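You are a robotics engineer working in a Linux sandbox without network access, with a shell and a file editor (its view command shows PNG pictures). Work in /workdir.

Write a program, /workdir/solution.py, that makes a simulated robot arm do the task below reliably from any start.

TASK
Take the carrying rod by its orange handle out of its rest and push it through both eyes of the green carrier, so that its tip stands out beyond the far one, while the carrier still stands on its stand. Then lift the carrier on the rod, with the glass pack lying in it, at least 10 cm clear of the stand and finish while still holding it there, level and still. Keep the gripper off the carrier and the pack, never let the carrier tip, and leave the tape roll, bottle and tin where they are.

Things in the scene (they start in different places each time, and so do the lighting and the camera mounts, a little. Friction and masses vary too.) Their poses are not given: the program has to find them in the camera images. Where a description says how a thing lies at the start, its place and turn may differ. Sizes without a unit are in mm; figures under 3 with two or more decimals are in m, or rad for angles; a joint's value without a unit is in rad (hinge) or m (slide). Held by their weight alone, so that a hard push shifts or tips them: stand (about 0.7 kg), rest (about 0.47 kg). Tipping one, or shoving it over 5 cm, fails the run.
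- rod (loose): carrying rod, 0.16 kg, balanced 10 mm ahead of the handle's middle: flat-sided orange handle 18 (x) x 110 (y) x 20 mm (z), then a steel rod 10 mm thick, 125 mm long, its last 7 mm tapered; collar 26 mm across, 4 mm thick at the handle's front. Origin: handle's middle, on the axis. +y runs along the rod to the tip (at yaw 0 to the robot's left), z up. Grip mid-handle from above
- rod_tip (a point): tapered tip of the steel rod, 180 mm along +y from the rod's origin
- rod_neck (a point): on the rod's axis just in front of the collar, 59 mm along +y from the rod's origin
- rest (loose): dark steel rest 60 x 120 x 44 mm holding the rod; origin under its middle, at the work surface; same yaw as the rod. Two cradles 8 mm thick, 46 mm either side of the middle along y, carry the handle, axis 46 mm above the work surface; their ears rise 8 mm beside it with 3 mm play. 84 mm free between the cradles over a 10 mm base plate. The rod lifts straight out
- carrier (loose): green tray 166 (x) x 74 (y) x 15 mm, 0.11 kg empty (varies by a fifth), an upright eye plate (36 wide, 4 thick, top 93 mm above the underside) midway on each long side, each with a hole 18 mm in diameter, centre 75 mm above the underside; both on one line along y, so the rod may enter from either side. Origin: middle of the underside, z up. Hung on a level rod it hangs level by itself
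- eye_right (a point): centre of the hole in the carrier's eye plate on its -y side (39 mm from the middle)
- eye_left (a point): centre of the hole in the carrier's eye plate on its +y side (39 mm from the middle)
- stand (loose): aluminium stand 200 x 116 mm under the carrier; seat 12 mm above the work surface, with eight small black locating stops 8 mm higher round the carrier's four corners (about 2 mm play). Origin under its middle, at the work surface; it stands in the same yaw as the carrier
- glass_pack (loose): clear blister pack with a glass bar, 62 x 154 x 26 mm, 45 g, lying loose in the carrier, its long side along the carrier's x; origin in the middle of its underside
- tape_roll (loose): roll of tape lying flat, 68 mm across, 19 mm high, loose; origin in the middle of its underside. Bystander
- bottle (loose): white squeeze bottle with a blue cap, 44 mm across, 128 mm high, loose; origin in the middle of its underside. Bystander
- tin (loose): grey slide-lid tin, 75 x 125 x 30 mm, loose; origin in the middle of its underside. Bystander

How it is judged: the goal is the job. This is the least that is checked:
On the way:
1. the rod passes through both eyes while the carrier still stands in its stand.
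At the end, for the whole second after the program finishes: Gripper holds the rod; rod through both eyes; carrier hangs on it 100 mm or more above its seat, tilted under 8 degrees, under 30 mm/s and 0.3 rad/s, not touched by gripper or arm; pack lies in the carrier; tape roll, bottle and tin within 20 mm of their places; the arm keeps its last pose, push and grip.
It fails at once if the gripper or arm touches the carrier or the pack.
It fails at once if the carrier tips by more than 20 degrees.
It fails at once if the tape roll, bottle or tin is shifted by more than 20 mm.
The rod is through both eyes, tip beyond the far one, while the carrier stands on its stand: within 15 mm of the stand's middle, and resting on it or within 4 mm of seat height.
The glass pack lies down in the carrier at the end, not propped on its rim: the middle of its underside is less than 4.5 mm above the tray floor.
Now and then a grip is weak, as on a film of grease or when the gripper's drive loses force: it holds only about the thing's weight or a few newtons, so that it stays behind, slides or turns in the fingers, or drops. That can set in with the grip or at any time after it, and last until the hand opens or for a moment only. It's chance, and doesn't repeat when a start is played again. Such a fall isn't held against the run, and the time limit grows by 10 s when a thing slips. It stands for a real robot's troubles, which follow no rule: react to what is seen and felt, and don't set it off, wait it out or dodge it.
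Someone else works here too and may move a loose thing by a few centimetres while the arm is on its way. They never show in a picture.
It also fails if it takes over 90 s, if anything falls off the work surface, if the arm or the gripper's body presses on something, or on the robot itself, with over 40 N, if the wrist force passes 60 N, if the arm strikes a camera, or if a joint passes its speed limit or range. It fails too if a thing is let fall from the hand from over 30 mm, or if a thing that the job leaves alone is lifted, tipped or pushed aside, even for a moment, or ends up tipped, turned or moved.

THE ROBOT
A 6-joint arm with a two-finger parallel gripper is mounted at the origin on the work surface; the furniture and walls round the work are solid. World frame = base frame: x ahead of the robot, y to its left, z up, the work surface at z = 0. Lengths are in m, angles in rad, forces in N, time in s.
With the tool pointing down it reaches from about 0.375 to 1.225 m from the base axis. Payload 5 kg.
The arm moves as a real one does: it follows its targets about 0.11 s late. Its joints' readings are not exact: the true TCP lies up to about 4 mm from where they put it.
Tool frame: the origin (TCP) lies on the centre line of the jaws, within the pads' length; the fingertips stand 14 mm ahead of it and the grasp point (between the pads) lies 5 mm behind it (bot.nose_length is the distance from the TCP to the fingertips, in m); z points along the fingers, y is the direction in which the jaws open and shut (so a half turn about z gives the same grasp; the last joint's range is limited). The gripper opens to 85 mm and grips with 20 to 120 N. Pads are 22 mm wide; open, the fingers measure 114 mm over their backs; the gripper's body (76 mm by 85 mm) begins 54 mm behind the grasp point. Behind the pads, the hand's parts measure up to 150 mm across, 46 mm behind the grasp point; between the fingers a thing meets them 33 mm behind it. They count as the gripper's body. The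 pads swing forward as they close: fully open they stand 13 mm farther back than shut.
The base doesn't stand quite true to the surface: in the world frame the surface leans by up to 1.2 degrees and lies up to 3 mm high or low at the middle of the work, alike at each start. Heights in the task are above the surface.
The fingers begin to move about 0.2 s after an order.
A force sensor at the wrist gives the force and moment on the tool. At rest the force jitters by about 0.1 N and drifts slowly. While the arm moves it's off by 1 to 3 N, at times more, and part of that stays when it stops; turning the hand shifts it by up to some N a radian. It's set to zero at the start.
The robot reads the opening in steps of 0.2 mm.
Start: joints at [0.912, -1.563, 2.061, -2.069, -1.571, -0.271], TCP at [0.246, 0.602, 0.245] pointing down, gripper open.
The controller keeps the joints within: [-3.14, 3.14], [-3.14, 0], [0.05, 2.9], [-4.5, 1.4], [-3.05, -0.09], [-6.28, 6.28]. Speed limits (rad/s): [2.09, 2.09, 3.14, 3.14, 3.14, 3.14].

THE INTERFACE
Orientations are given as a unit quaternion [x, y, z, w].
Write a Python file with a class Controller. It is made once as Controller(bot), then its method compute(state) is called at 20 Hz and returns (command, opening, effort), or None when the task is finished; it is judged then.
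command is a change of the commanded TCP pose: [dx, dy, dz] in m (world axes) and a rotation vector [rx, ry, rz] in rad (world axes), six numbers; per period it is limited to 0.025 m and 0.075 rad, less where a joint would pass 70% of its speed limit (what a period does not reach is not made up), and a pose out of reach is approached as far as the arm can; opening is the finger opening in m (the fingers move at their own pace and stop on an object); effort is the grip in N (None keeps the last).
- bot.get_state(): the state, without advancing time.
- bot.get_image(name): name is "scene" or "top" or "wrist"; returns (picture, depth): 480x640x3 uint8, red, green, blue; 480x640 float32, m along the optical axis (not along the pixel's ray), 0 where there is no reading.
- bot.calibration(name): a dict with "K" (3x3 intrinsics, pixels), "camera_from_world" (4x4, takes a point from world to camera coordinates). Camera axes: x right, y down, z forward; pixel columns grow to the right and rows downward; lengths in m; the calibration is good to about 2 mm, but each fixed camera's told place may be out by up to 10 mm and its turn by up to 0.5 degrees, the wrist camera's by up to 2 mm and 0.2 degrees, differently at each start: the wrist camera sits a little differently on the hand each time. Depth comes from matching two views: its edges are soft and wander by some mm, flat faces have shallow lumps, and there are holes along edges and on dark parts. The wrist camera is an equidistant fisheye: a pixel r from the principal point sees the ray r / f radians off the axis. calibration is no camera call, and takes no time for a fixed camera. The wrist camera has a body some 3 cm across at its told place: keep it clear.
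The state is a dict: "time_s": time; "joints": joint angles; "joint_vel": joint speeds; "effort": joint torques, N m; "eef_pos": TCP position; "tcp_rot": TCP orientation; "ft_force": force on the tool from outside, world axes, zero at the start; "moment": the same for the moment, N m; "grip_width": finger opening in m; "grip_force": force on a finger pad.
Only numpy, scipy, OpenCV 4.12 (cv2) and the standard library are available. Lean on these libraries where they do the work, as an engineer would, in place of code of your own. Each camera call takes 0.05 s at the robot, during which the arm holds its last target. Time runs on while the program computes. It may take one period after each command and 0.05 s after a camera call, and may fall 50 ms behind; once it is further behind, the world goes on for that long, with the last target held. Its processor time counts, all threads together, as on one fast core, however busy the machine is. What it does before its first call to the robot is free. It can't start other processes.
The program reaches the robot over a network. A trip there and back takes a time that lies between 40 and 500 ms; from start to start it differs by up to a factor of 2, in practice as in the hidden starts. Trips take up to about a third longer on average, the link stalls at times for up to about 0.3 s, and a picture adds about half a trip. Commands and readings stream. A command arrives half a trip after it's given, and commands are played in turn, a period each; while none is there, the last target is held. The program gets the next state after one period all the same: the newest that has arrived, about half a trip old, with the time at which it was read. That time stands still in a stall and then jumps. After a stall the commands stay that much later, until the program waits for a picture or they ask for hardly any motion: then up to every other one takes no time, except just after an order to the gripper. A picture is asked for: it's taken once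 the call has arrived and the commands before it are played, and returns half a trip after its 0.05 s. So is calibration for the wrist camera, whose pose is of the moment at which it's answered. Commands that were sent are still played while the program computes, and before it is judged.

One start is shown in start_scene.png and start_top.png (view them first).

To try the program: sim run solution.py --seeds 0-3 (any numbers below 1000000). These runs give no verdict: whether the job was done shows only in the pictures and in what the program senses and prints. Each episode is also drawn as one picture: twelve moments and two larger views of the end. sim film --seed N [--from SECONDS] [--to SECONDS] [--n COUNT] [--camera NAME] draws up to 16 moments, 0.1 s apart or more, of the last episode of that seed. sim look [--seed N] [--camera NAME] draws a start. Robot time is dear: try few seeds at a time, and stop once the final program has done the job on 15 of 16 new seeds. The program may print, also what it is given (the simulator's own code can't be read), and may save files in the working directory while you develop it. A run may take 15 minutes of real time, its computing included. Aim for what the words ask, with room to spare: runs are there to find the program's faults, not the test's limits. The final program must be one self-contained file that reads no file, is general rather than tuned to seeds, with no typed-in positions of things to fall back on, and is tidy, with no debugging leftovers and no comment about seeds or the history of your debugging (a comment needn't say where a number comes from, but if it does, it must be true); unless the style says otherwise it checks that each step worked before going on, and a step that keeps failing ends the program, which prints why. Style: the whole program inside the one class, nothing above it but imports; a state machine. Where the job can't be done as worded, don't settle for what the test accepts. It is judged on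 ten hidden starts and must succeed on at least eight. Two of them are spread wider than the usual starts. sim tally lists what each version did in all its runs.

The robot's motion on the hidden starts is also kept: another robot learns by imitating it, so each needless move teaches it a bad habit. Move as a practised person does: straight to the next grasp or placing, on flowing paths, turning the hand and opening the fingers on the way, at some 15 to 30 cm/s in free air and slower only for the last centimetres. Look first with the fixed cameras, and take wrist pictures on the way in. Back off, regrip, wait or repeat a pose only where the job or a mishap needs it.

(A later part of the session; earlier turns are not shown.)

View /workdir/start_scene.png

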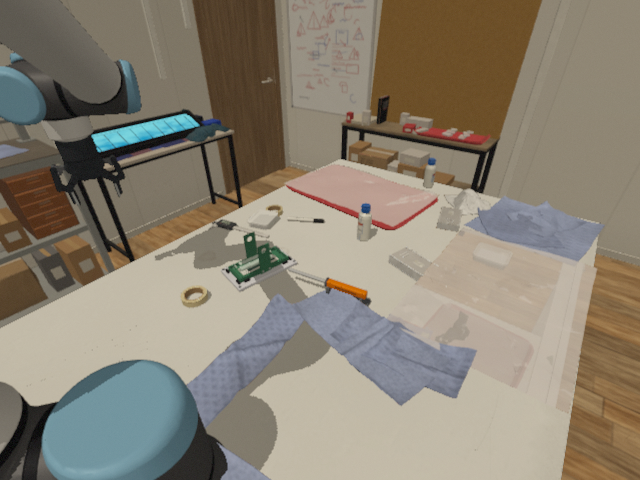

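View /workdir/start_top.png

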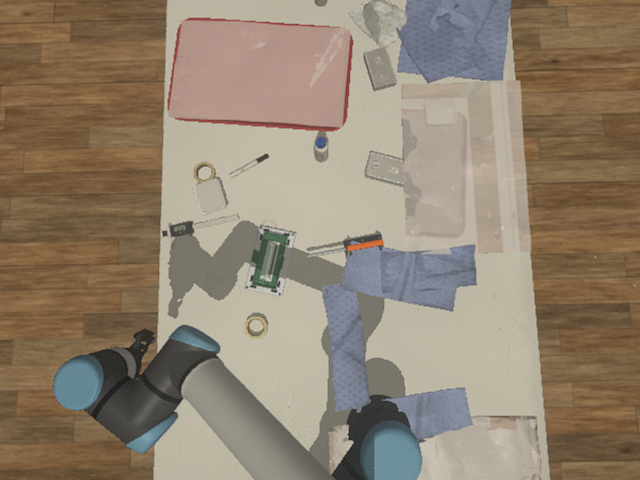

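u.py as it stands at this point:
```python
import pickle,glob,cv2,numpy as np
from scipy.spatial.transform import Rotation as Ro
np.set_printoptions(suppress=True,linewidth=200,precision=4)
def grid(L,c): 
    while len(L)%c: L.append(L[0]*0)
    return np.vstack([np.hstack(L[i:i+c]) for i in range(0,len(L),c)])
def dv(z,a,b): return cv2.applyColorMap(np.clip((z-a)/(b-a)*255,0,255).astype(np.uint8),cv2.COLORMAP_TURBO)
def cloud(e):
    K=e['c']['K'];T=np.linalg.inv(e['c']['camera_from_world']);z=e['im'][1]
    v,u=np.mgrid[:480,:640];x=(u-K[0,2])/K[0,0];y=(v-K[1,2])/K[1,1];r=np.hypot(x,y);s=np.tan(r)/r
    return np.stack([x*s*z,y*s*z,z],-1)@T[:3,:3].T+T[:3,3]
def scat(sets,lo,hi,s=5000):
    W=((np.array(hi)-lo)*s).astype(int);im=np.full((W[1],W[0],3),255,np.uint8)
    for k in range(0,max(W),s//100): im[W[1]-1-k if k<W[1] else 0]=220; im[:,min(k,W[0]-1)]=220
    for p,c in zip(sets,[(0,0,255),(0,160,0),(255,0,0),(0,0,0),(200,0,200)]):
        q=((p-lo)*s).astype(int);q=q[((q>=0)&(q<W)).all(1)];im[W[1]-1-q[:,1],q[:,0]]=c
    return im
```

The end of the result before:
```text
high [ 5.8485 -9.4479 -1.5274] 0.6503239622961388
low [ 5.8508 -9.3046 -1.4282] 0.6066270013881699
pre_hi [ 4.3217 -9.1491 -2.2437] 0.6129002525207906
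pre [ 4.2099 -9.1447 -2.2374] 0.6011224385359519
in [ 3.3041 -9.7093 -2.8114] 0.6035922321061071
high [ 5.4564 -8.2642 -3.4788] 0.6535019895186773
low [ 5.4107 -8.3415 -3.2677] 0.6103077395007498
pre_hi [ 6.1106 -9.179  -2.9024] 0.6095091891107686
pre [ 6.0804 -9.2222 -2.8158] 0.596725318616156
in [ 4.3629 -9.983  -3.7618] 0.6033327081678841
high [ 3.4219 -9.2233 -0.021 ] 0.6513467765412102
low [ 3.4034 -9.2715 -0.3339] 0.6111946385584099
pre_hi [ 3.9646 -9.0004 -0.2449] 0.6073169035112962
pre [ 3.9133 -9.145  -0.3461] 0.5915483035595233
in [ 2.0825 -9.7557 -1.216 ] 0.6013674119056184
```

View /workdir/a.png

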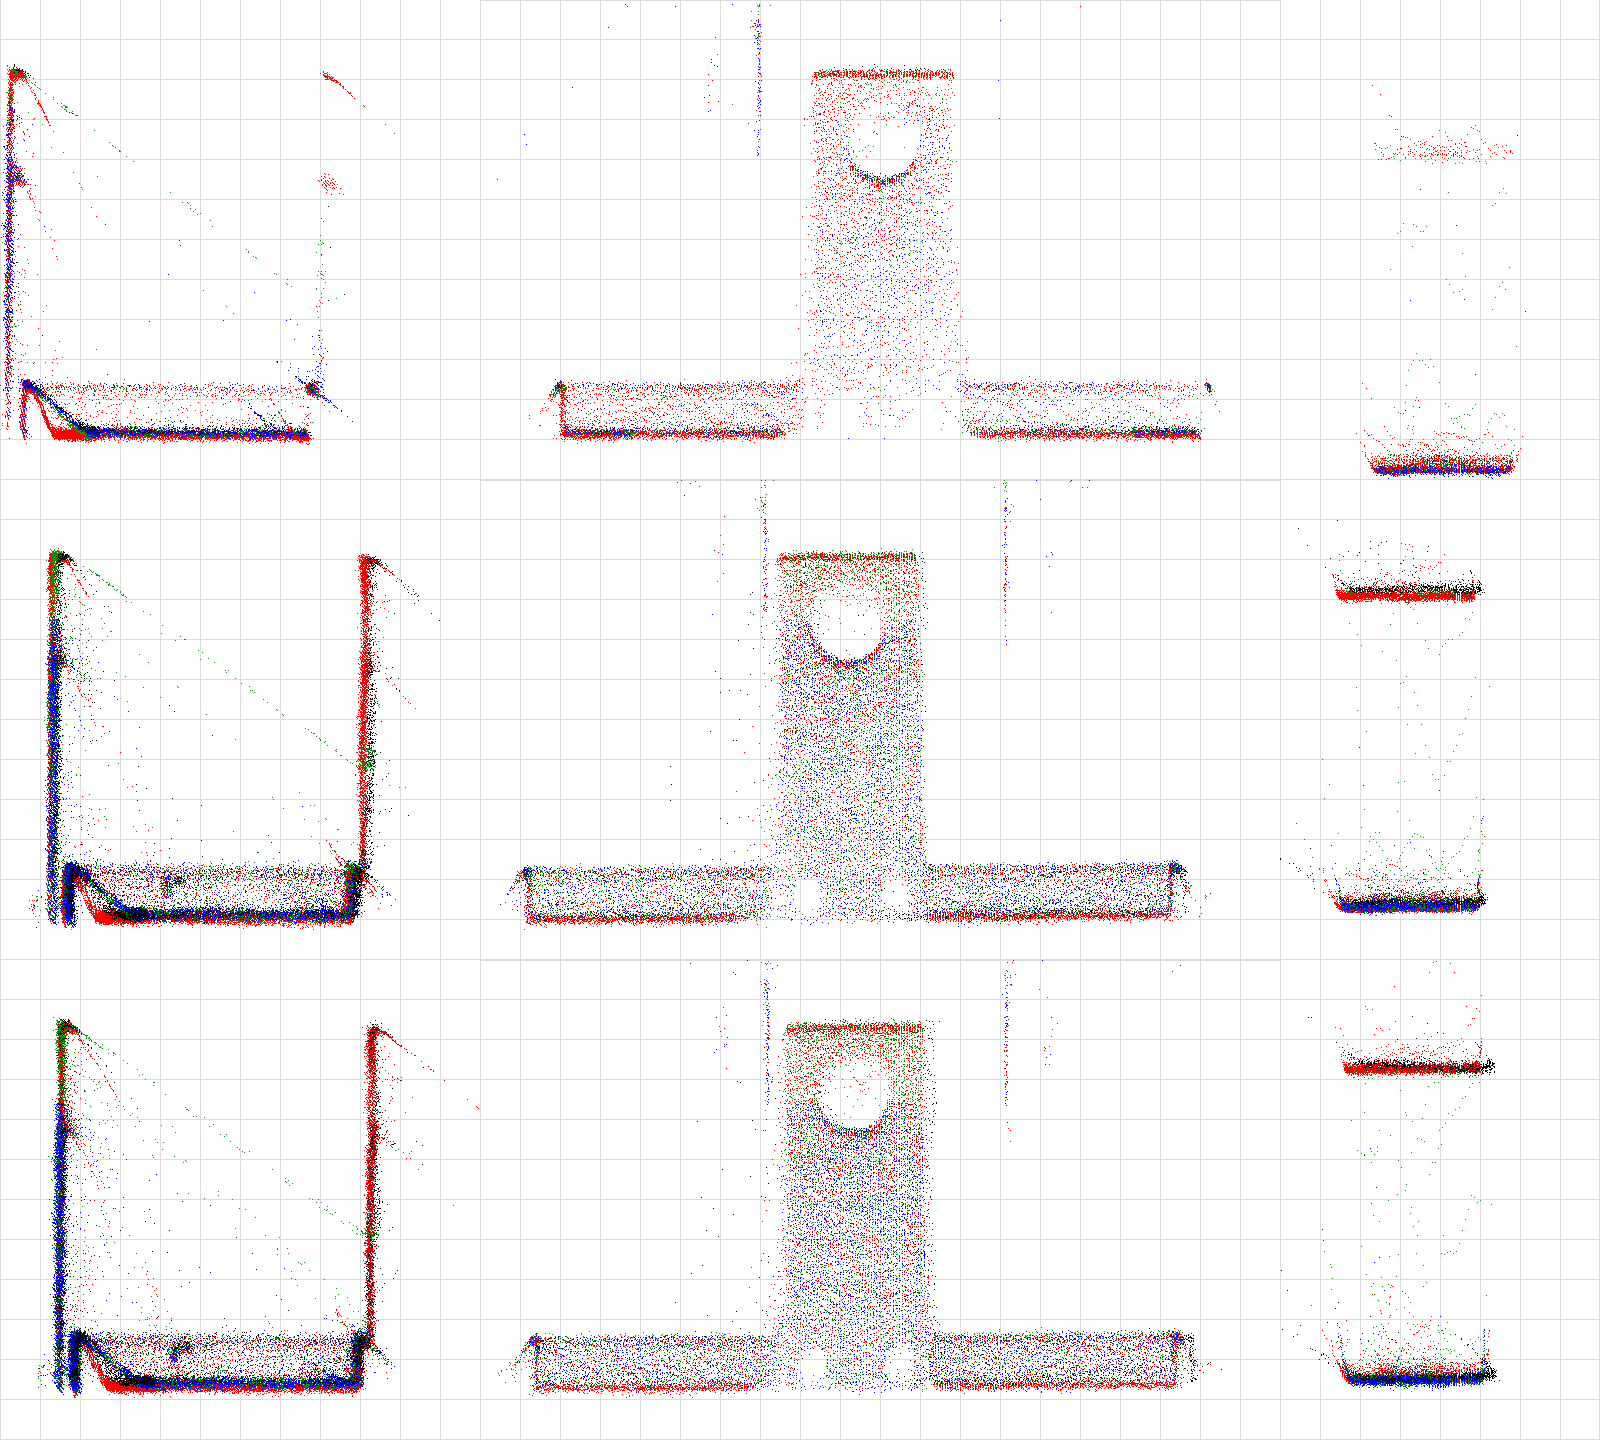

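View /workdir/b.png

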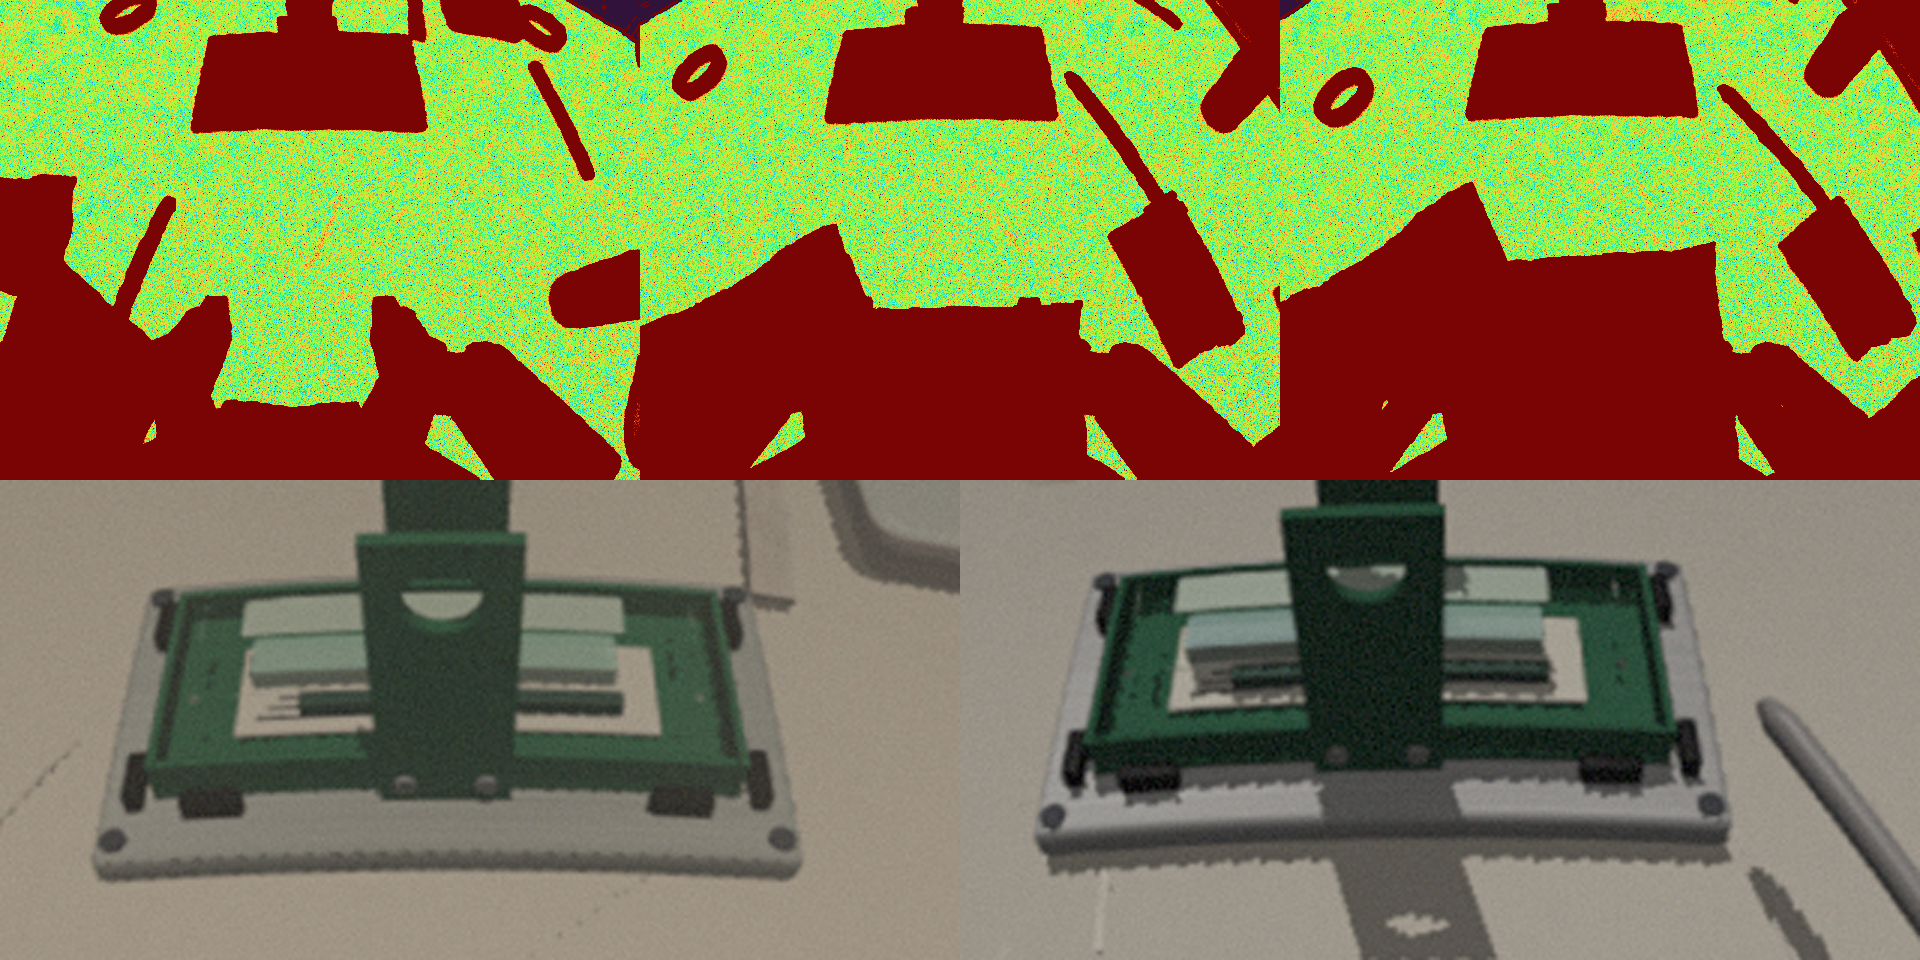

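```bash
cd /workdir; cat > solution.py <<'E'
from types import SimpleNamespace

import cv2
import numpy as np
from scipy.optimize import least_squares
from scipy.spatial.transform import Rotation


class Controller:
    """Threads the rod through the carrier's eyes and lifts the carrier on it.

    A state machine. Each state is a generator that yields one command per
    period, checks its own result and returns the name of the next state:

        survey > approach > grasp > carry > aim > thread > lift > hold > done

    After a mishap, lower > withdraw > put_back undo as much as is needed.
    Poses are 4x4 matrices, found by fitting the things' shapes to depth points.
    """

    PERIOD = 0.05
    MAX_VISITS = 5                 # of one state, before the program gives up

    # Sizes of the things (m).
    HANDLE_FRONT, NECK, TIP = 0.055, 0.059, 0.180
    REST_HEIGHT = 0.046
    SEAT_HEIGHT, EYE_HEIGHT, PLATE_FACE = 0.012, 0.075, 0.041

    # The grip. Leaning the hand brings the rod's tip into the wrist camera's view.
    LEAN = np.radians(32)
    GRIP_AHEAD = 0.008             # from the handle's middle towards the balance point
    LOWEST_TCP = 0.022             # keeps the fingertips off the surface
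    OPENING, EFFORT = 0.055, 120.0

    # Way points (m) and speeds (m/s, rad/s).
    HOVER = 0.06                   # hand above its grip on the handle
    STAND_OFF, AIM_GAP = 0.045, 0.006   # tip before the near plate
    COLLAR_GAP = 0.012             # collar before the near plate when threaded
    LIFT = 0.135
    FAST, MEDIUM, SLOW, TURN = 0.27, 0.16, 0.08, 0.8

    def __init__(self, bot):
        self.bot = bot
        self.states = {
            "survey": self.survey, "approach": self.approach, "grasp": self.grasp,
            "carry": self.carry, "aim": self.aim, "thread": self.thread,
            "lift": self.lift, "hold": self.hold,
        }
        self.visits = dict.fromkeys(self.states, 0)
        self.running = self.survey()
        self.trouble = ""          # what last went wrong
        self.sensed = None         # newest robot state
        self.target = None         # commanded TCP pose
        self.opening = self.OPENING
        self.cameras = {}          # name: (pixel rays, pose in the world or on the hand)
        self.surface = np.eye(4)   # frame whose xy plane is the work surface
        self.rod = None            # rod in the world, where it lay
        self.held = None           # rod in the tool frame
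        self.carrier = None        # carrier on its stand, +y the way the rod goes in

    def compute(self, state):
        self.sensed = state
        if self.target is None:
            self.target = self.tcp_pose(state)
        while self.running is not None:
            try:
                return next(self.running), self.opening, self.EFFORT
            except StopIteration as finished:
                self.enter(finished.value)
        return None

    def enter(self, name):
        self.running = None
        if name == "done":
            print("Done: the carrier hangs on the rod, level and still.")
        elif name == "failed" or self.visits[name] >= self.MAX_VISITS:
            print(f"Giving up: {self.trouble}.")
        else:
            self.visits[name] += 1
            self.running = self.states[name]()

    def mishap(self, trouble, next_state):
        self.trouble = trouble
        print(f"{self.sensed['time_s']:.1f} s: {trouble} -> {next_state}")
        return next_state

    # ---------------------------------------------------------------- states

    def survey(self):
        """Find the rod and the carrier roughly with a fixed camera."""
        for camera in ("top", "scene"):
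            view = self.picture(camera)
            rod, carrier = self.find_rod(view), self.spot_carrier(view)
            if rod is not None and carrier is not None:
                # Heights above the surface are truer than the camera's told place.
                onto_surface = self.surface @ np.linalg.inv(view.surface)
                self.rod, self.carrier = onto_surface @ rod, onto_surface @ carrier
                if self.local(self.carrier, self.rod[:3, 3])[1] > 0:
                    self.carrier = self.carrier @ self.pose(turn=(0, 0, np.pi))
                return "approach"
        yield from self.wait(0.3)
        return self.mishap("the fixed cameras don't show both rod and carrier", "survey")

    def approach(self):
        hover = self.raised(self.grip_pose(), self.HOVER)
        above = self.raised(hover, max(self.target[2, 3] - hover[2, 3], 0))
        yield from self.move((above, self.FAST, 0), (hover, self.MEDIUM, 1.0))
        view = yield from self.look()
        self.rod = self.find_rod(view)
        carrier = self.find_seated_carrier(view)
        if carrier is not None:
            self.carrier = carrier
        return "grasp"

    def grasp(self):
        yield from self.move((self.grip_pose(), self.MEDIUM, 0))
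        self.opening = 0.0
        yield from self.wait(2.5, lambda: self.sensed["grip_width"] < 0.023)
        self.held = np.linalg.inv(self.target) @ self.rod
        return "carry"

    def carry(self):
        goal = self.threading_pose(-self.STAND_OFF)
        clear = self.raised(self.target, goal[2, 3] - self.target[2, 3])
        yield from self.move((clear, self.MEDIUM, 0), (goal, self.FAST, 0.3))
        view = yield from self.look()
        self.held = np.linalg.inv(view.tcp) @ self.find_rod(view)
        self.carrier = self.find_seated_carrier(view)
        return "aim"

    def aim(self):
        yield from self.move((self.threading_pose(-self.AIM_GAP), self.MEDIUM, 0))
        view = yield from self.look()
        self.held = np.linalg.inv(view.tcp) @ self.find_rod(view)
        self.carrier = self.find_seated_carrier(view)
        return "thread"

    def thread(self):
        depth = self.TIP - self.NECK - self.COLLAR_GAP
        yield from self.move((self.threading_pose(-self.AIM_GAP), self.SLOW, 0),
                             (self.threading_pose(depth), self.SLOW, 0.2))
        view = yield from self.look()
        self.held = np.linalg.inv(view.tcp) @ self.find_rod(view)
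        self.carrier = self.find_seated_carrier(view)
        self.find_carrier(view, self.carrier)
        return "lift"

    def lift(self):
        yield from self.move((self.raised(self.target, 0.02), 0.03, 0), (self.raised(self.target, self.LIFT), self.MEDIUM, 0.3))
        return "hold"

    def hold(self):
        for _ in range(4):
            view = yield from self.look()
            self.find_rod(view)
            self.find_carrier(view, self.raised(self.carrier, self.LIFT - 0.004))
        return "done"

    # ------------------------------------------------------------ hand poses

    def grip_pose(self):
        """TCP pose on the handle: jaws across it, fingers leaning towards the tip."""
        down = np.eye(4)
        down[:3, :3] = [[0, 1, 0], [1, 0, 0], [0, 0, -1]]
        grip = self.rod @ self.pose((0, self.GRIP_AHEAD, 0), (self.LEAN, 0, 0)) @ down
        grip = grip @ self.pose((0, 0, 0.002))
        return self.raised(grip, max(self.LOWEST_TCP - self.height(grip), 0))

    def threading_pose(self, depth):
        """TCP pose with the rod on the eyes' line, its tip `depth` past the near plate's face."""
        rod = self.carrier @ self.pose((0, depth - self.PLATE_FACE - self.TIP, self.EYE_HEIGHT))
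        return rod @ np.linalg.inv(self.held)

    # ---------------------------------------------------------------- motion

    def move(self, *legs, until=None):
        """Flow through legs of (pose, speed, seconds of overlap with the leg before).

        Returns False if `until` came true on the way.
        """
        start = previous = self.target
        strokes, begin, end = [], 0.0, 0.0
        for goal, speed, overlap in legs:
            step = self.difference(previous, goal)
            length, angle = np.linalg.norm(step[:3]), np.linalg.norm(step[3:])
            ramp = np.clip(np.sqrt(max(length, 0.2 * angle) / 0.4), 0.1, 0.45)
            cruise = max(length / speed, angle / self.TURN, ramp)
            begin = max(end - overlap, begin)
            end = max(end, begin + cruise + ramp)
            strokes.append((step, begin, cruise, ramp))
            previous = goal
        for tick in range(1, int(np.ceil(end / self.PERIOD)) + 1):
            if until is not None and until():
                return False
            pose = start.copy()
            for step, begin, cruise, ramp in strokes:
                part = step * self.progress(tick * self.PERIOD - begin, cruise, ramp)
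                pose[:3, 3] += part[:3]
                pose[:3, :3] = Rotation.from_rotvec(part[3:]).as_matrix() @ pose[:3, :3]
            command, self.target = self.difference(self.target, pose), pose
            yield command
        return True

    @staticmethod
    def progress(t, cruise, ramp):
        """Share of a stroke done at time t: steady speed between two cosine ramps."""
        def run_up(time):
            inside = min(max(time, 0.0), ramp)
            return (inside - ramp / np.pi * np.sin(np.pi * inside / ramp)) / 2 + max(time - ramp, 0)
        return (run_up(t) - run_up(t - cruise)) / cruise

    def wait(self, seconds, until=None):
        for _ in range(round(seconds / self.PERIOD)):
            if until is not None and until():
                return
            yield np.zeros(6)

    # ------------------------------------------------------------ perception

    def look(self):
        """Wrist picture, once the arm has caught up with its target."""
        yield from self.wait(0.15)
        view = self.picture("wrist")
        self.surface = view.surface
        return view

    def camera(self, name):
        """Pixel rays at unit depth, and the camera's pose (the wrist camera's on the hand)."""
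        if name not in self.cameras:
            calibration = self.bot.calibration(name)
            k, pose = calibration["K"], np.linalg.inv(calibration["camera_from_world"])
            rows, columns = np.mgrid[:480, :640]
            x, y = (columns - k[0, 2]) / k[0, 0], (rows - k[1, 2]) / k[1, 1]
            if name == "wrist":
                angle = np.maximum(np.hypot(x, y), 1e-9)
                stretch = np.tan(angle) / angle
                x, y = x * stretch, y * stretch
                pose = np.linalg.inv(self.tcp_pose(self.bot.get_state())) @ pose
            self.cameras[name] = np.dstack([x, y, np.ones_like(x)]).astype(np.float32), pose
        return self.cameras[name]

    def picture(self, name):
        """World points of all that stands on the surface, and of the orange and green things."""
        colour, depth = self.bot.get_image(name)
        rays, pose = self.camera(name)
        self.sensed = self.bot.get_state()
        tcp = self.tcp_pose(self.sensed)
        valid = depth > 0
        if name == "wrist":
            pose = tcp @ pose
            nearest = cv2.erode(np.where(valid, depth, np.float32(9)), None)
            valid &= cv2.dilate(depth, None) - nearest < 0.007      # drops the smeared edges
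        points = cv2.transform(rays * depth[..., None], pose[:3])
        reach = np.hypot(points[..., 0], points[..., 1])
        valid &= (reach > 0.25) & (reach < 1.1)
        surface = self.find_surface(points[::6, ::6][valid[::6, ::6]])
        height = cv2.transform(points, np.linalg.inv(surface)[2:3])
        valid &= (height > 0.003) & (height < (0.35 if name == "wrist" else 0.15))

        hue, saturation, value = cv2.split(cv2.cvtColor(cv2.blur(colour, (3, 3)), cv2.COLOR_RGB2HSV))
        orange = (hue > 6) & (hue < 23) & (saturation > 135) & (value > 45)
        green = (hue > 42) & (hue < 95) & (saturation > 55) & (value > 22)
        return SimpleNamespace(
            tcp=tcp, surface=surface, grain=0.001 if name == "wrist" else 0.003,
            points=points[valid], orange=points[self.largest_patch(orange & valid)],
            green=points[self.largest_patch(green & valid)])

    @staticmethod
    def largest_patch(mask):
        solid = cv2.medianBlur(mask.astype(np.uint8), 3)
        _, labels = cv2.connectedComponents(cv2.dilate(solid, np.ones((7, 7), np.uint8)))
        sizes = np.bincount(labels[mask], minlength=2)
        return mask & (labels == 1 + sizes[1:].argmax())

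    def find_surface(self, points):
        points = points[np.abs(points[:, 2]) < 0.025].astype(float)
        if len(points) < 300:
            return self.surface
        basis, z = np.c_[points[:, :2], np.ones(len(points))], points[:, 2]
        plane = np.array([0, 0, np.percentile(z, 30)])
        for band in (0.008, 0.005, 0.004, 0.003, 0.002, 0.002):
            near = np.abs(basis @ plane - z) < band
            plane = np.linalg.lstsq(basis[near], z[near], rcond=None)[0]
        if near.sum() < 300 or np.hypot(*plane[:2]) > 0.04:
            return self.surface
        return self.pose((0, 0, plane[2]), (plane[1], -plane[0], 0))

    def find_rod(self, view):
        """The rod's pose (its x axis level), or None."""
        if len(view.orange) < 60:
            return None
        handle = self.thin(view.orange, 400)
        middle = handle.mean(axis=0)
        axis = np.linalg.eigh(np.cov(handle.T))[1][:, -1]
        up = view.surface[:3, 2]
        candidates = []
        for along in (axis, -axis):
            front = np.percentile((view.orange - middle) @ along, 99.5)
            rod = self.along_axis(middle + (front - self.HANDLE_FRONT) * along, along, up)
            rod = rod @ self.pose((0, 0, -0.009))
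            x, y, z = self.local(rod, view.points).T
            shaft = (y > self.NECK + 0.012) & (y < self.TIP - 0.008) & (np.hypot(x, z) < 0.014)
            # The steel end is the one with points all along the shaft's length.
            covered = len(np.unique(y[shaft] // 0.005)) * 0.005
            candidates.append((covered, rod, self.thin(view.points[shaft], 600)))
        covered, rod, shaft = max(candidates, key=lambda candidate: candidate[0])
        if covered < 0.04:
            return None
        points = np.vstack([handle, shaft])
        for scale in (3 * view.grain, view.grain):
            rod = self.fit(self.rod_distance, points, rod, (0, 2, 3, 5), scale)
        front = np.percentile(self.local(rod, view.orange)[:, 1], 99.5)
        rod = rod @ self.pose((0, front - self.HANDLE_FRONT, 0))
        if self.agreement(self.rod_distance, points, rod, view) < 0.6:
            return None
        return self.along_axis(rod[:3, 3], rod[:3, 1], up)

    def spot_carrier(self, view):
        """Rough pose of a seated carrier that is wholly in view, or None."""
        if len(view.green) < 200:
            return None
        outline = self.local(view.surface, view.green)[:, :2].astype(np.float32)
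        (x, y), (length, width), degrees = cv2.minAreaRect(outline)
        yaw = np.radians(degrees if length > width else degrees + 90)
        guess = view.surface @ self.pose((x, y, self.SEAT_HEIGHT), (0, 0, yaw))
        return self.fit(self.carrier_distance, self.thin(view.green, 500), guess, (0, 1, 5), view.grain)

    def find_seated_carrier(self, view):
        """The carrier standing on its seat within some centimetres of its last place, or None."""
        last = np.linalg.inv(view.surface) @ self.carrier
        yaw = np.arctan2(last[1, 0], last[0, 0])
        guess = view.surface @ self.pose((*last[:2, 3], self.SEAT_HEIGHT), (0, 0, yaw))
        for shift in (0, -0.04, 0.04):
            carrier = self.find_carrier(view, guess @ self.pose((0, shift, 0)), (0, 1, 5))
            if carrier is not None:
                return carrier
        return None

    def find_carrier(self, view, guess, free=range(6)):
        """The carrier's pose near `guess`, or None: first by its colour, then by shape alone."""
        if len(view.green) < 500:
            return None
        green, carrier = self.thin(view.green, 400), guess
        for scale in (0.01, 0.002):
            carrier = self.fit(self.carrier_distance, green, carrier, free, scale)
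        x, y, z = self.local(carrier, view.points).T
        x, y = np.abs(x), np.abs(y)
        walls = (x < 0.087) & (y < 0.045) & ((x > 0.078) | (y > 0.032)) & (z > 0.009) & (z < 0.097)
        points = np.vstack([green, self.thin(view.points[walls], 1200)])
        carrier = self.fit(self.carrier_distance, points, carrier, free, view.grain)
        return carrier if self.agreement(self.carrier_distance, green, carrier, view) > 0.8 else None

    def fit(self, distance, points, guess, free, scale):
        """Robust fit of a shape to points, over the `free` ones of (x, y, z, rx, ry, rz)."""
        free, points = list(free), self.local(guess, points)
        units = np.array([1, 1, 1, 10, 10, 10.0])[free]

        def change(values):
            step = np.zeros(6)
            step[free] = values * units
            return self.pose(step[:3], step[3:])

        result = least_squares(lambda values: distance(self.local(change(values), points)),
                               np.zeros(len(free)), loss="cauchy", f_scale=scale,
                               x_scale=scale, ftol=1e-4, gtol=None, max_nfev=25)
        return guess @ change(result.x)

    def agreement(self, distance, points, pose, view):
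        """Share of the points that lie on the shape."""
        return np.mean(np.abs(distance(self.local(pose, points))) < 2 * view.grain)

    def rod_distance(self, points):
        """Signed distance from the rod: a handle with rounded edges, and the shaft."""
        x, y, z = points.T
        handle = self.box_distance(np.abs(x) - 0.005, -1.0, np.abs(z) - 0.006) - 0.004
        return np.where(y < self.NECK + 0.005, handle, np.hypot(x, z) - 0.005)

    def carrier_distance(self, points):
        """Signed distance from the carrier: an open tray and two pierced plates."""
        x, y, z = np.abs(points[:, 0]), np.abs(points[:, 1]), points[:, 2]
        tray = self.box_distance(x - 0.083, y - 0.037, np.abs(z - 0.0075) - 0.0075)
        hollow = self.box_distance(x - 0.081, y - 0.035, 0.002 - z)
        plate = self.box_distance(x - 0.018, np.abs(y - 0.039) - 0.002, np.abs(z - 0.0465) - 0.0465)
        eye = np.hypot(x, z - self.EYE_HEIGHT) - 0.009
        return np.minimum(np.maximum(tray, -hollow), np.maximum(plate, -eye))

    # -------------------------------------------------------------- geometry

    @staticmethod
    def box_distance(x, y, z):
        """Signed distance from a box, given those from its three pairs of faces."""
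        outside = np.sqrt(np.maximum(x, 0) ** 2 + np.maximum(y, 0) ** 2 + np.maximum(z, 0) ** 2)
        return outside + np.minimum(np.maximum(x, np.maximum(y, z)), 0)

    @staticmethod
    def pose(place=(0, 0, 0), turn=(0, 0, 0)):
        matrix = np.eye(4)
        matrix[:3, :3], matrix[:3, 3] = Rotation.from_rotvec(turn).as_matrix(), place
        return matrix

    @staticmethod
    def along_axis(place, axis, up):
        """Pose at `place` with y along `axis` and x level."""
        side = np.cross(axis, up)
        side /= np.linalg.norm(side)
        return np.vstack([np.c_[side, axis, np.cross(side, axis), place], (0, 0, 0, 1)])

    @staticmethod
    def local(pose, points):
        return (points - pose[:3, 3]) @ pose[:3, :3]

    @staticmethod
    def difference(start, goal):
        """Shift and rotation vector that take one pose to another."""
        turn = Rotation.from_matrix(goal[:3, :3] @ start[:3, :3].T).as_rotvec()
        return np.r_[goal[:3, 3] - start[:3, 3], turn]

    @staticmethod
    def thin(points, count):
        if len(points) > count:
            points = points[np.random.default_rng(0).choice(len(points), count, replace=False)]
        return points.astype(float)

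    def tcp_pose(self, state):
        return self.pose(state["eef_pos"], Rotation.from_quat(state["tcp_rot"]).as_rotvec())

    def raised(self, pose, rise):
        return self.pose(rise * self.surface[:3, 2]) @ pose

    def height(self, pose):
        return self.local(self.surface, pose[:3, 3])[2]
E
cat > off1.py <<'E'
from u import *
import time
from solution import Controller as C
def f(T): return None if T is None else np.r_[T[:3,3]*1000,Ro.from_matrix(T[:3,:3]).as_euler('ZXY',degrees=True)].round(1)
class B:
    def get_image(s,n): return s.d[n]
    def calibration(s,n): return s.d[n+'c']
    def get_state(s): return s.d['st']
b=B();S=[]
for fn in sorted(glob.glob('data/p0*')):
    b.d=pickle.load(open(fn,'rb'));c=C(b)
    for n in ('top','scene'):
        t=time.process_time();v=c.picture(n);r=c.find_rod(v);k=c.spot_carrier(v);I=np.linalg.inv(v.surface)
        print(n,f(v.surface),f(r if r is None else I@r),f(I@k),round(time.process_time()-t,3))
    S.append(I@k)
for fn in sorted(glob.glob('data/p1*')):
    d=pickle.load(open(fn,'rb'));c=C(b);K=min(S[:3],key=lambda k:np.linalg.norm(k[:3,3]-d[4]['st']['eef_pos']-(d[4]['st']['eef_pos']-d[3]['st']['eef_pos'])))
    for e in d:
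        b.d=dict(wrist=e['im'],wristc=e['c'],st=e['st']);c.carrier=K
        t=time.process_time();v=c.picture('wrist');t1=time.process_time();r=c.find_rod(v);t2=time.process_time();k=c.find_seated_carrier(v);t3=time.process_time();I=np.linalg.inv(v.surface)
        k6=c.find_carrier(v,K)
        print(e['tag'],*[f(x if x is None else I@x) for x in (r,k,k6)],np.diff([t,t1,t2,t3]).round(3))
E
OMP_NUM_THREADS=1 OPENBLAS_NUM_THREADS=1 python3 off1.py
```

```text
top [ 0.   0.  -2.  -0.  -0.5 -0.2] [491.9  -3.3  45.4  -3.5  -1.2   0. ] [542.6 338.2  12.   18.3   0.    0. ] 0.037
scene [ 0.   0.  -4.4 -0.  -0.5 -0.4] [507.9 -14.5  45.   -2.   -0.9   0. ] [557.  326.5  12.   19.2   0.    0. ] 0.028
top [ 0.   0.   3.1 -0.  -1.1 -0.1] [667.7   2.3  46.6   9.1  -2.2   0. ] [586.7 277.2  12.    3.6   0.    0. ] 0.028
scene [ 0.   0.  -4.2 -0.  -1.  -0.5] [669.1  15.4  44.1  10.3  -0.8   0. ] [588.5 287.7  12.    4.5   0.    0. ] 0.029
top [ 0.   0.   8.6 -0.  -0.6 -0.4] [650.5  55.1  44.9  10.8  -2.4   0. ] [528.7 301.8  12.  164.6   0.    0. ] 0.03
scene [ 0.   0.  -3.3 -0.  -0.3 -0.4] [642.5  63.   45.1   9.9  -0.4   0. ] [522.6 306.6  12.  164.6   0.    0. ] 0.026
top [ 0.   0.   9.8 -0.  -0.8 -0.2] [665.8   1.7  44.5  14.8  -2.8   0. ] [531.9 269.4  12.  162.1   0.    0. ] 0.026
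Traceback (most recent call last):
  File "/workdir/off1.py", line 14, in <module>
    print(n,f(v.surface),f(r if r is None else I@r),f(I@k),round(time.process_time()-t,3))
                                                      ~^~
ValueError: matmul: Input operand 1 does not have enough dimensions (has 0, gufunc core with signature (n?,k),(k,m?)->(n?,m?) requires 1)
```

```bash
cd /workdir; sed -i 's/f(I@k),round/f(k if k is None else I@k),len(v.green),round/; s/^    S.append(I@k)/        if n=="top": S.append(I@k)/' off1.py; OMP_NUM_THREADS=1 OPENBLAS_NUM_THREADS=1 python3 off1.py
```

```text
top [ 0.   0.  -2.  -0.  -0.5 -0.2] [491.9  -3.3  45.4  -3.5  -1.2   0. ] [542.6 338.2  12.   18.3   0.    0. ] 836 0.033
scene [ 0.   0.  -4.4 -0.  -0.5 -0.4] [507.9 -14.5  45.   -2.   -0.9   0. ] [557.  326.5  12.   19.2   0.    0. ] 654 0.029
top [ 0.   0.   3.1 -0.  -1.1 -0.1] [667.7   2.3  46.6   9.1  -2.2   0. ] [586.7 277.2  12.    3.6   0.    0. ] 780 0.028
scene [ 0.   0.  -4.2 -0.  -1.  -0.5] [669.1  15.4  44.1  10.3  -0.8   0. ] [588.5 287.7  12.    4.5   0.    0. ] 579 0.031
top [ 0.   0.   8.6 -0.  -0.6 -0.4] [650.5  55.1  44.9  10.8  -2.4   0. ] [528.7 301.8  12.  164.6   0.    0. ] 794 0.029
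scene [ 0.   0.  -3.3 -0.  -0.3 -0.4] [642.5  63.   45.1   9.9  -0.4   0. ] [522.6 306.6  12.  164.6   0.    0. ] 758 0.027
top [ 0.   0.   9.8 -0.  -0.8 -0.2] [665.8   1.7  44.5  14.8  -2.8   0. ] [531.9 269.4  12.  162.1   0.    0. ] 801 0.027
scene [ 0.   0.   7.6  0.  -0.4  0. ] [661.8  -5.4  45.3  15.9  -1.7   0. ] None 61 0.02
top [ 0.   0.  -9.9 -0.  -0.7 -0. ] [636.7 -24.8  45.4 -18.8  -2.7   0. ] [578.8 246.3  12.  161.5   0.    0. ] 858 0.026
scene [ 0.   0.   4.6 -0.  -0.8 -0.1] [640.  -25.1  46.  -17.8  -1.6   0. ] None 108 0.023
top [ 0.   0.  -9.1 -0.  -0.8 -0.2] [668.1 -47.   46.9  -6.5  -3.8  -0. ] [627.3 296.4  12.  170.3   0.    0. ] 806 0.025
scene [ 0.   0.   1.6 -0.  -1.  -0.2] [673.9 -42.1  44.5  -6.7  -1.1   0. ] [627.6 297.3  12.  173.    0.    0. ] 626 0.022
top [ 0.   0.  -2.2 -0.  -1.  -0.3] [551.3  86.4  45.7  17.1  -3.    0. ] [491.2 340.4  12.  174.9   0.    0. ] 679 0.031
scene [ 0.   0.   5.8 -0.  -0.7 -0.5] [549.5  94.2  45.9  15.7  -1.    0. ] [495.3 343.2  12.  175.7   0.    0. ] 531 0.024
top [ 0.   0.  -1.8 -0.  -0.8 -0.6] [482.2  22.4  44.8  -5.1  -3.6   0. ] [470.7 327.5  12.  167.7   0.    0. ] 863 0.029
scene [ 0.   0.  -1.3 -0.  -0.6 -0.2] [479.   23.8  45.3  -4.1  -0.7  -0. ] None 86 0.021
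high [500.4 -14.   46.1  -2.1  -0.   -0. ] None None [0.024 0.01  0.   ]
low [499.7 -14.1  46.1  -2.    0.   -0. ] [548.9 325.5  12.   18.6   0.    0. ] [549.1 325.6  16.1  18.9  -0.3  -0.7] [0.012 0.01  0.016]
pre_hi None [548.6 320.6  12.   19.6   0.    0. ] [549.9 325.2  13.3  18.    0.1  -1.4] [0.012 0.    0.014]
pre None [549.4 324.7  12.   18.2   0.    0. ] [549.4 324.8  15.2  18.    0.   -0.1] [0.011 0.    0.013]
in None [549.5 324.7  12.   18.2   0.    0. ] [549.3 324.6  15.2  18.2  -0.2   0. ] [0.013 0.    0.011]
high [644.8  54.7  46.1   9.9   0.   -0. ] [527.3 300.2  12.  163.4   0.    0. ] [526.9 300.   15.1 163.5   0.6  -0.2] [0.02 0.01 0.01]
low [644.4  54.2  46.3  10.1   0.    0. ] [526.5 299.9  12.  163.3   0.    0. ] [526.4 299.8  15.2 163.5   0.3  -0. ] [0.012 0.009 0.012]
pre_hi [644.6  53.8  46.2  10.1   0.    0. ] [525.8 299.8  12.  163.7   0.    0. ] [525.8 299.7  15.  163.7   0.1  -0.1] [0.012 0.011 0.01 ]
pre [644.4  53.8  46.1  10.1   0.    0. ] [526.  299.7  12.  163.6   0.    0. ] [526.  299.5  14.8 163.7   0.2   0.2] [0.012 0.012 0.01 ]
in None [525.1 299.2  12.  163.6   0.    0. ] [525.1 299.   13.2 163.7   0.2  -0.3] [0.012 0.004 0.009]
high [662.3   3.   45.9  15.5   0.    0. ] [531.4 265.6  12.  160.1   0.    0. ] [530.3 262.6  14.6 161.4  -0.5   0.3] [0.021 0.009 0.012]
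low [661.8   2.7  45.9  15.4  -0.   -0. ] [530.  262.   12.  162.4   0.    0. ] [529.6 262.4  15.4 162.3  -0.4  -0.4] [0.013 0.01  0.012]
pre_hi [660.9   3.5  45.8  15.6  -0.   -0. ] [529.4 266.1  12.  160.6   0.    0. ] [529.7 266.9  14.2 160.8  -3.1  -0.4] [0.013 0.012 0.016]
pre [660.8   3.4  45.8  15.5   0.    0. ] [529.3 266.1  12.  160.8   0.    0. ] [528.3 266.4  15.2 160.9   0.1  -0.1] [0.013 0.013 0.015]
in None [528.5 266.3  12.  161.    0.    0. ] [528.5 266.1  15.1 161.    0.2  -0. ] [0.013 0.004 0.013]
```

```bash
cd /workdir; python3 - <<'E'
s=open('solution.py').read()
a=s.index('    def carrier_distance');b=s.index('    # -------------------------------------------------------------- geometry')
s=s[:a]+'''    def carrier_distance(self, points):
        """Distance from those faces of the carrier that show from above its -y side."""
        x, y, z = np.abs(points[:, 0]), points[:, 1], points[:, 2]
        ends, sides, rim = x - 0.081, np.abs(y + 0.001) - 0.036, np.abs(z - 0.0075) - 0.0075
        return np.min([
            self.box_distance(ends, sides, np.abs(z - 0.002)),                    # floor
            self.box_distance(np.abs(ends), sides, rim),                          # end walls
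            self.box_distance(ends - 0.002, np.abs(sides), rim),                  # side walls
            self.box_distance(x - 0.0175, np.abs(np.abs(y + 0.002) - 0.039),      # eye plates
                              np.abs(z - 0.0465) - 0.0465)], axis=0)

'''+s[b:]
open('solution.py','w').write(s)
E
cat >> off1.py <<'E'
        if k is not None and e['tag'] in('pre','in'):
            p=c.local(k,v.points);m=(abs(p[:,1]+.041)<.002)&(p[:,2]>.025)&(p[:,2]<.06)&(abs(p[:,0])<.03);print('   plate',np.percentile(p[m,0],[2,50,98])*1000,p[m,1].mean()*1000, c.agreement(c.carrier_distance,v.green,k,v))
            p=c.local(k,v.green);L.append(np.hstack([scat([p[:,1:]],[-.06,-.01],[.06,.1],3000),scat([p[:,[0,2]]],[-.1,-.01],[.1,.1],3000),scat([p[p[:,2]>.006][:,:2]],[-.1,-.05],[.1,.06001],3000)]))
cv2.imwrite('a.png',np.vstack(L[1:5]))
E
sed -i 's/^b=B();S=\[\]/b=B();S=[];L=[]/' off1.py;OMP_NUM_THREADS=1 OPENBLAS_NUM_THREADS=1 python3 off1.py
```

View /workdir/a.png

```text
top [ 0.   0.  -2.  -0.  -0.5 -0.2] [491.9  -3.3  45.4  -3.5  -1.2   0. ] [543.2 339.2  12.   18.1   0.    0. ] 836 0.031
scene [ 0.   0.  -4.4 -0.  -0.5 -0.4] [507.9 -14.5  45.   -2.   -0.9   0. ] [555.9 326.8  12.   18.8   0.    0. ] 654 0.025
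top [ 0.   0.   3.1 -0.  -1.1 -0.1] [667.7   2.3  46.6   9.1  -2.2   0. ] [587.5 278.6  12.    4.    0.    0. ] 780 0.026
scene [ 0.   0.  -4.2 -0.  -1.  -0.5] [669.1  15.4  44.1  10.3  -0.8   0. ] [587.7 288.1  12.    4.3   0.    0. ] 579 0.024
top [ 0.   0.   8.6 -0.  -0.6 -0.4] [650.5  55.1  44.9  10.8  -2.4   0. ] [531.5 298.5  12.  165.3   0.    0. ] 794 0.022
scene [ 0.   0.  -3.3 -0.  -0.3 -0.4] [642.5  63.   45.1   9.9  -0.4   0. ] [521.8 304.6  12.  164.3   0.    0. ] 758 0.026
top [ 0.   0.   9.8 -0.  -0.8 -0.2] [665.8   1.7  44.5  14.8  -2.8   0. ] [532.5 266.4  12.  160.8   0.    0. ] 801 0.021
scene [ 0.   0.   7.6  0.  -0.4  0. ] [661.8  -5.4  45.3  15.9  -1.7   0. ] None 61 0.019
top [ 0.   0.  -9.9 -0.  -0.7 -0. ] [636.7 -24.8  45.4 -18.8  -2.7   0. ] [577.8 244.4  12.  162.4   0.    0. ] 858 0.023
scene [ 0.   0.   4.6 -0.  -0.8 -0.1] [640.  -25.1  46.  -17.8  -1.6   0. ] None 108 0.018
top [ 0.   0.  -9.1 -0.  -0.8 -0.2] [668.1 -47.   46.9  -6.5  -3.8  -0. ] [628.  294.7  12.  170.7   0.    0. ] 806 0.021
scene [ 0.   0.   1.6 -0.  -1.  -0.2] [673.9 -42.1  44.5  -6.7  -1.1   0. ] [626.8 294.4  12.  173.3   0.    0. ] 626 0.024
top [ 0.   0.  -2.2 -0.  -1.  -0.3] [551.3  86.4  45.7  17.1  -3.    0. ] [493.4 338.5  12.  175.    0.    0. ] 679 0.026
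scene [ 0.   0.   5.8 -0.  -0.7 -0.5] [549.5  94.2  45.9  15.7  -1.    0. ] [494.1 340.6  12.  175.    0.    0. ] 531 0.022
top [ 0.   0.  -1.8 -0.  -0.8 -0.6] [482.2  22.4  44.8  -5.1  -3.6   0. ] [468.3 326.6  12.  167.9   0.    0. ] 863 0.023
scene [ 0.   0.  -1.3 -0.  -0.6 -0.2] [479.   23.8  45.3  -4.1  -0.7  -0. ] None 86 0.019
high [500.4 -14.   46.1  -2.1  -0.   -0. ] None None [0.022 0.009 0.   ]
low [499.7 -14.1  46.1  -2.    0.   -0. ] [548.7 325.6  12.   18.4   0.    0. ] [548.7 325.6  13.4  18.4  -0.1   0. ] [0.011 0.009 0.009]
pre_hi None [549.6 325.1  12.   18.1   0.    0. ] [549.8 325.3  13.4  18.1   0.2   0.2] [0.011 0.    0.012]
pre None [549.3 324.8  12.   18.2   0.    0. ] [549.3 324.9  13.2  18.2   0.1  -0. ] [0.011 0.    0.009]
   plate [-15.9621   0.1158  15.998 ] -41.00470734723272 0.9591539022611233
in None [549.6 324.9  12.   18.2   0.    0. ] [549.5 324.7  13.3  18.2  -0.2   0. ] [0.011 0.    0.009]
   plate [-16.4173  -0.1865  16.0208] -41.14148565959217 0.9267090946417573
high [644.8  54.7  46.1   9.9   0.   -0. ] [526.9 296.7  12.  164.2   0.    0. ] [526.9 297.4  13.7 163.9  -0.7  -0.3] [0.026 0.009 0.009]
low [644.4  54.2  46.3  10.1   0.    0. ] [526.4 296.1  12.  165.    0.    0. ] [526.5 296.3  13.4 164.7  -0.4  -0.1] [0.012 0.009 0.008]
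pre_hi [644.6  53.8  46.2  10.1   0.    0. ] [525.2 296.2  12.  163.7   0.    0. ] [525.2 297.   13.2 163.7  -0.9  -0. ] [0.011 0.01  0.009]
pre [644.4  53.8  46.1  10.1   0.    0. ] [525.1 296.1  12.  164.5   0.    0. ] [525.3 297.1  13.3 163.6  -1.2   0.1] [0.011 0.011 0.01 ]
Traceback (most recent call last):
  File "/workdir/off1.py", line 24, in <module>
    p=c.local(k,v.points);m=(abs(p[:,1]+.041)<.002)&(p[:,2]>.025)&(p[:,2]<.06)&(abs(p[:,0])<.03);print('   plate',np.percentile(p[m,0],[2,50,98])*1000,p[m,1].mean()*1000, c.agreement(c.carrier_distance,v.green,k,v))
                                                                                                                  ~~~~~~~~~~~~~^^^^^^^^^^^^^^^^^^
IndexError: index -1 is out of bounds for axis 0 with size 0
```

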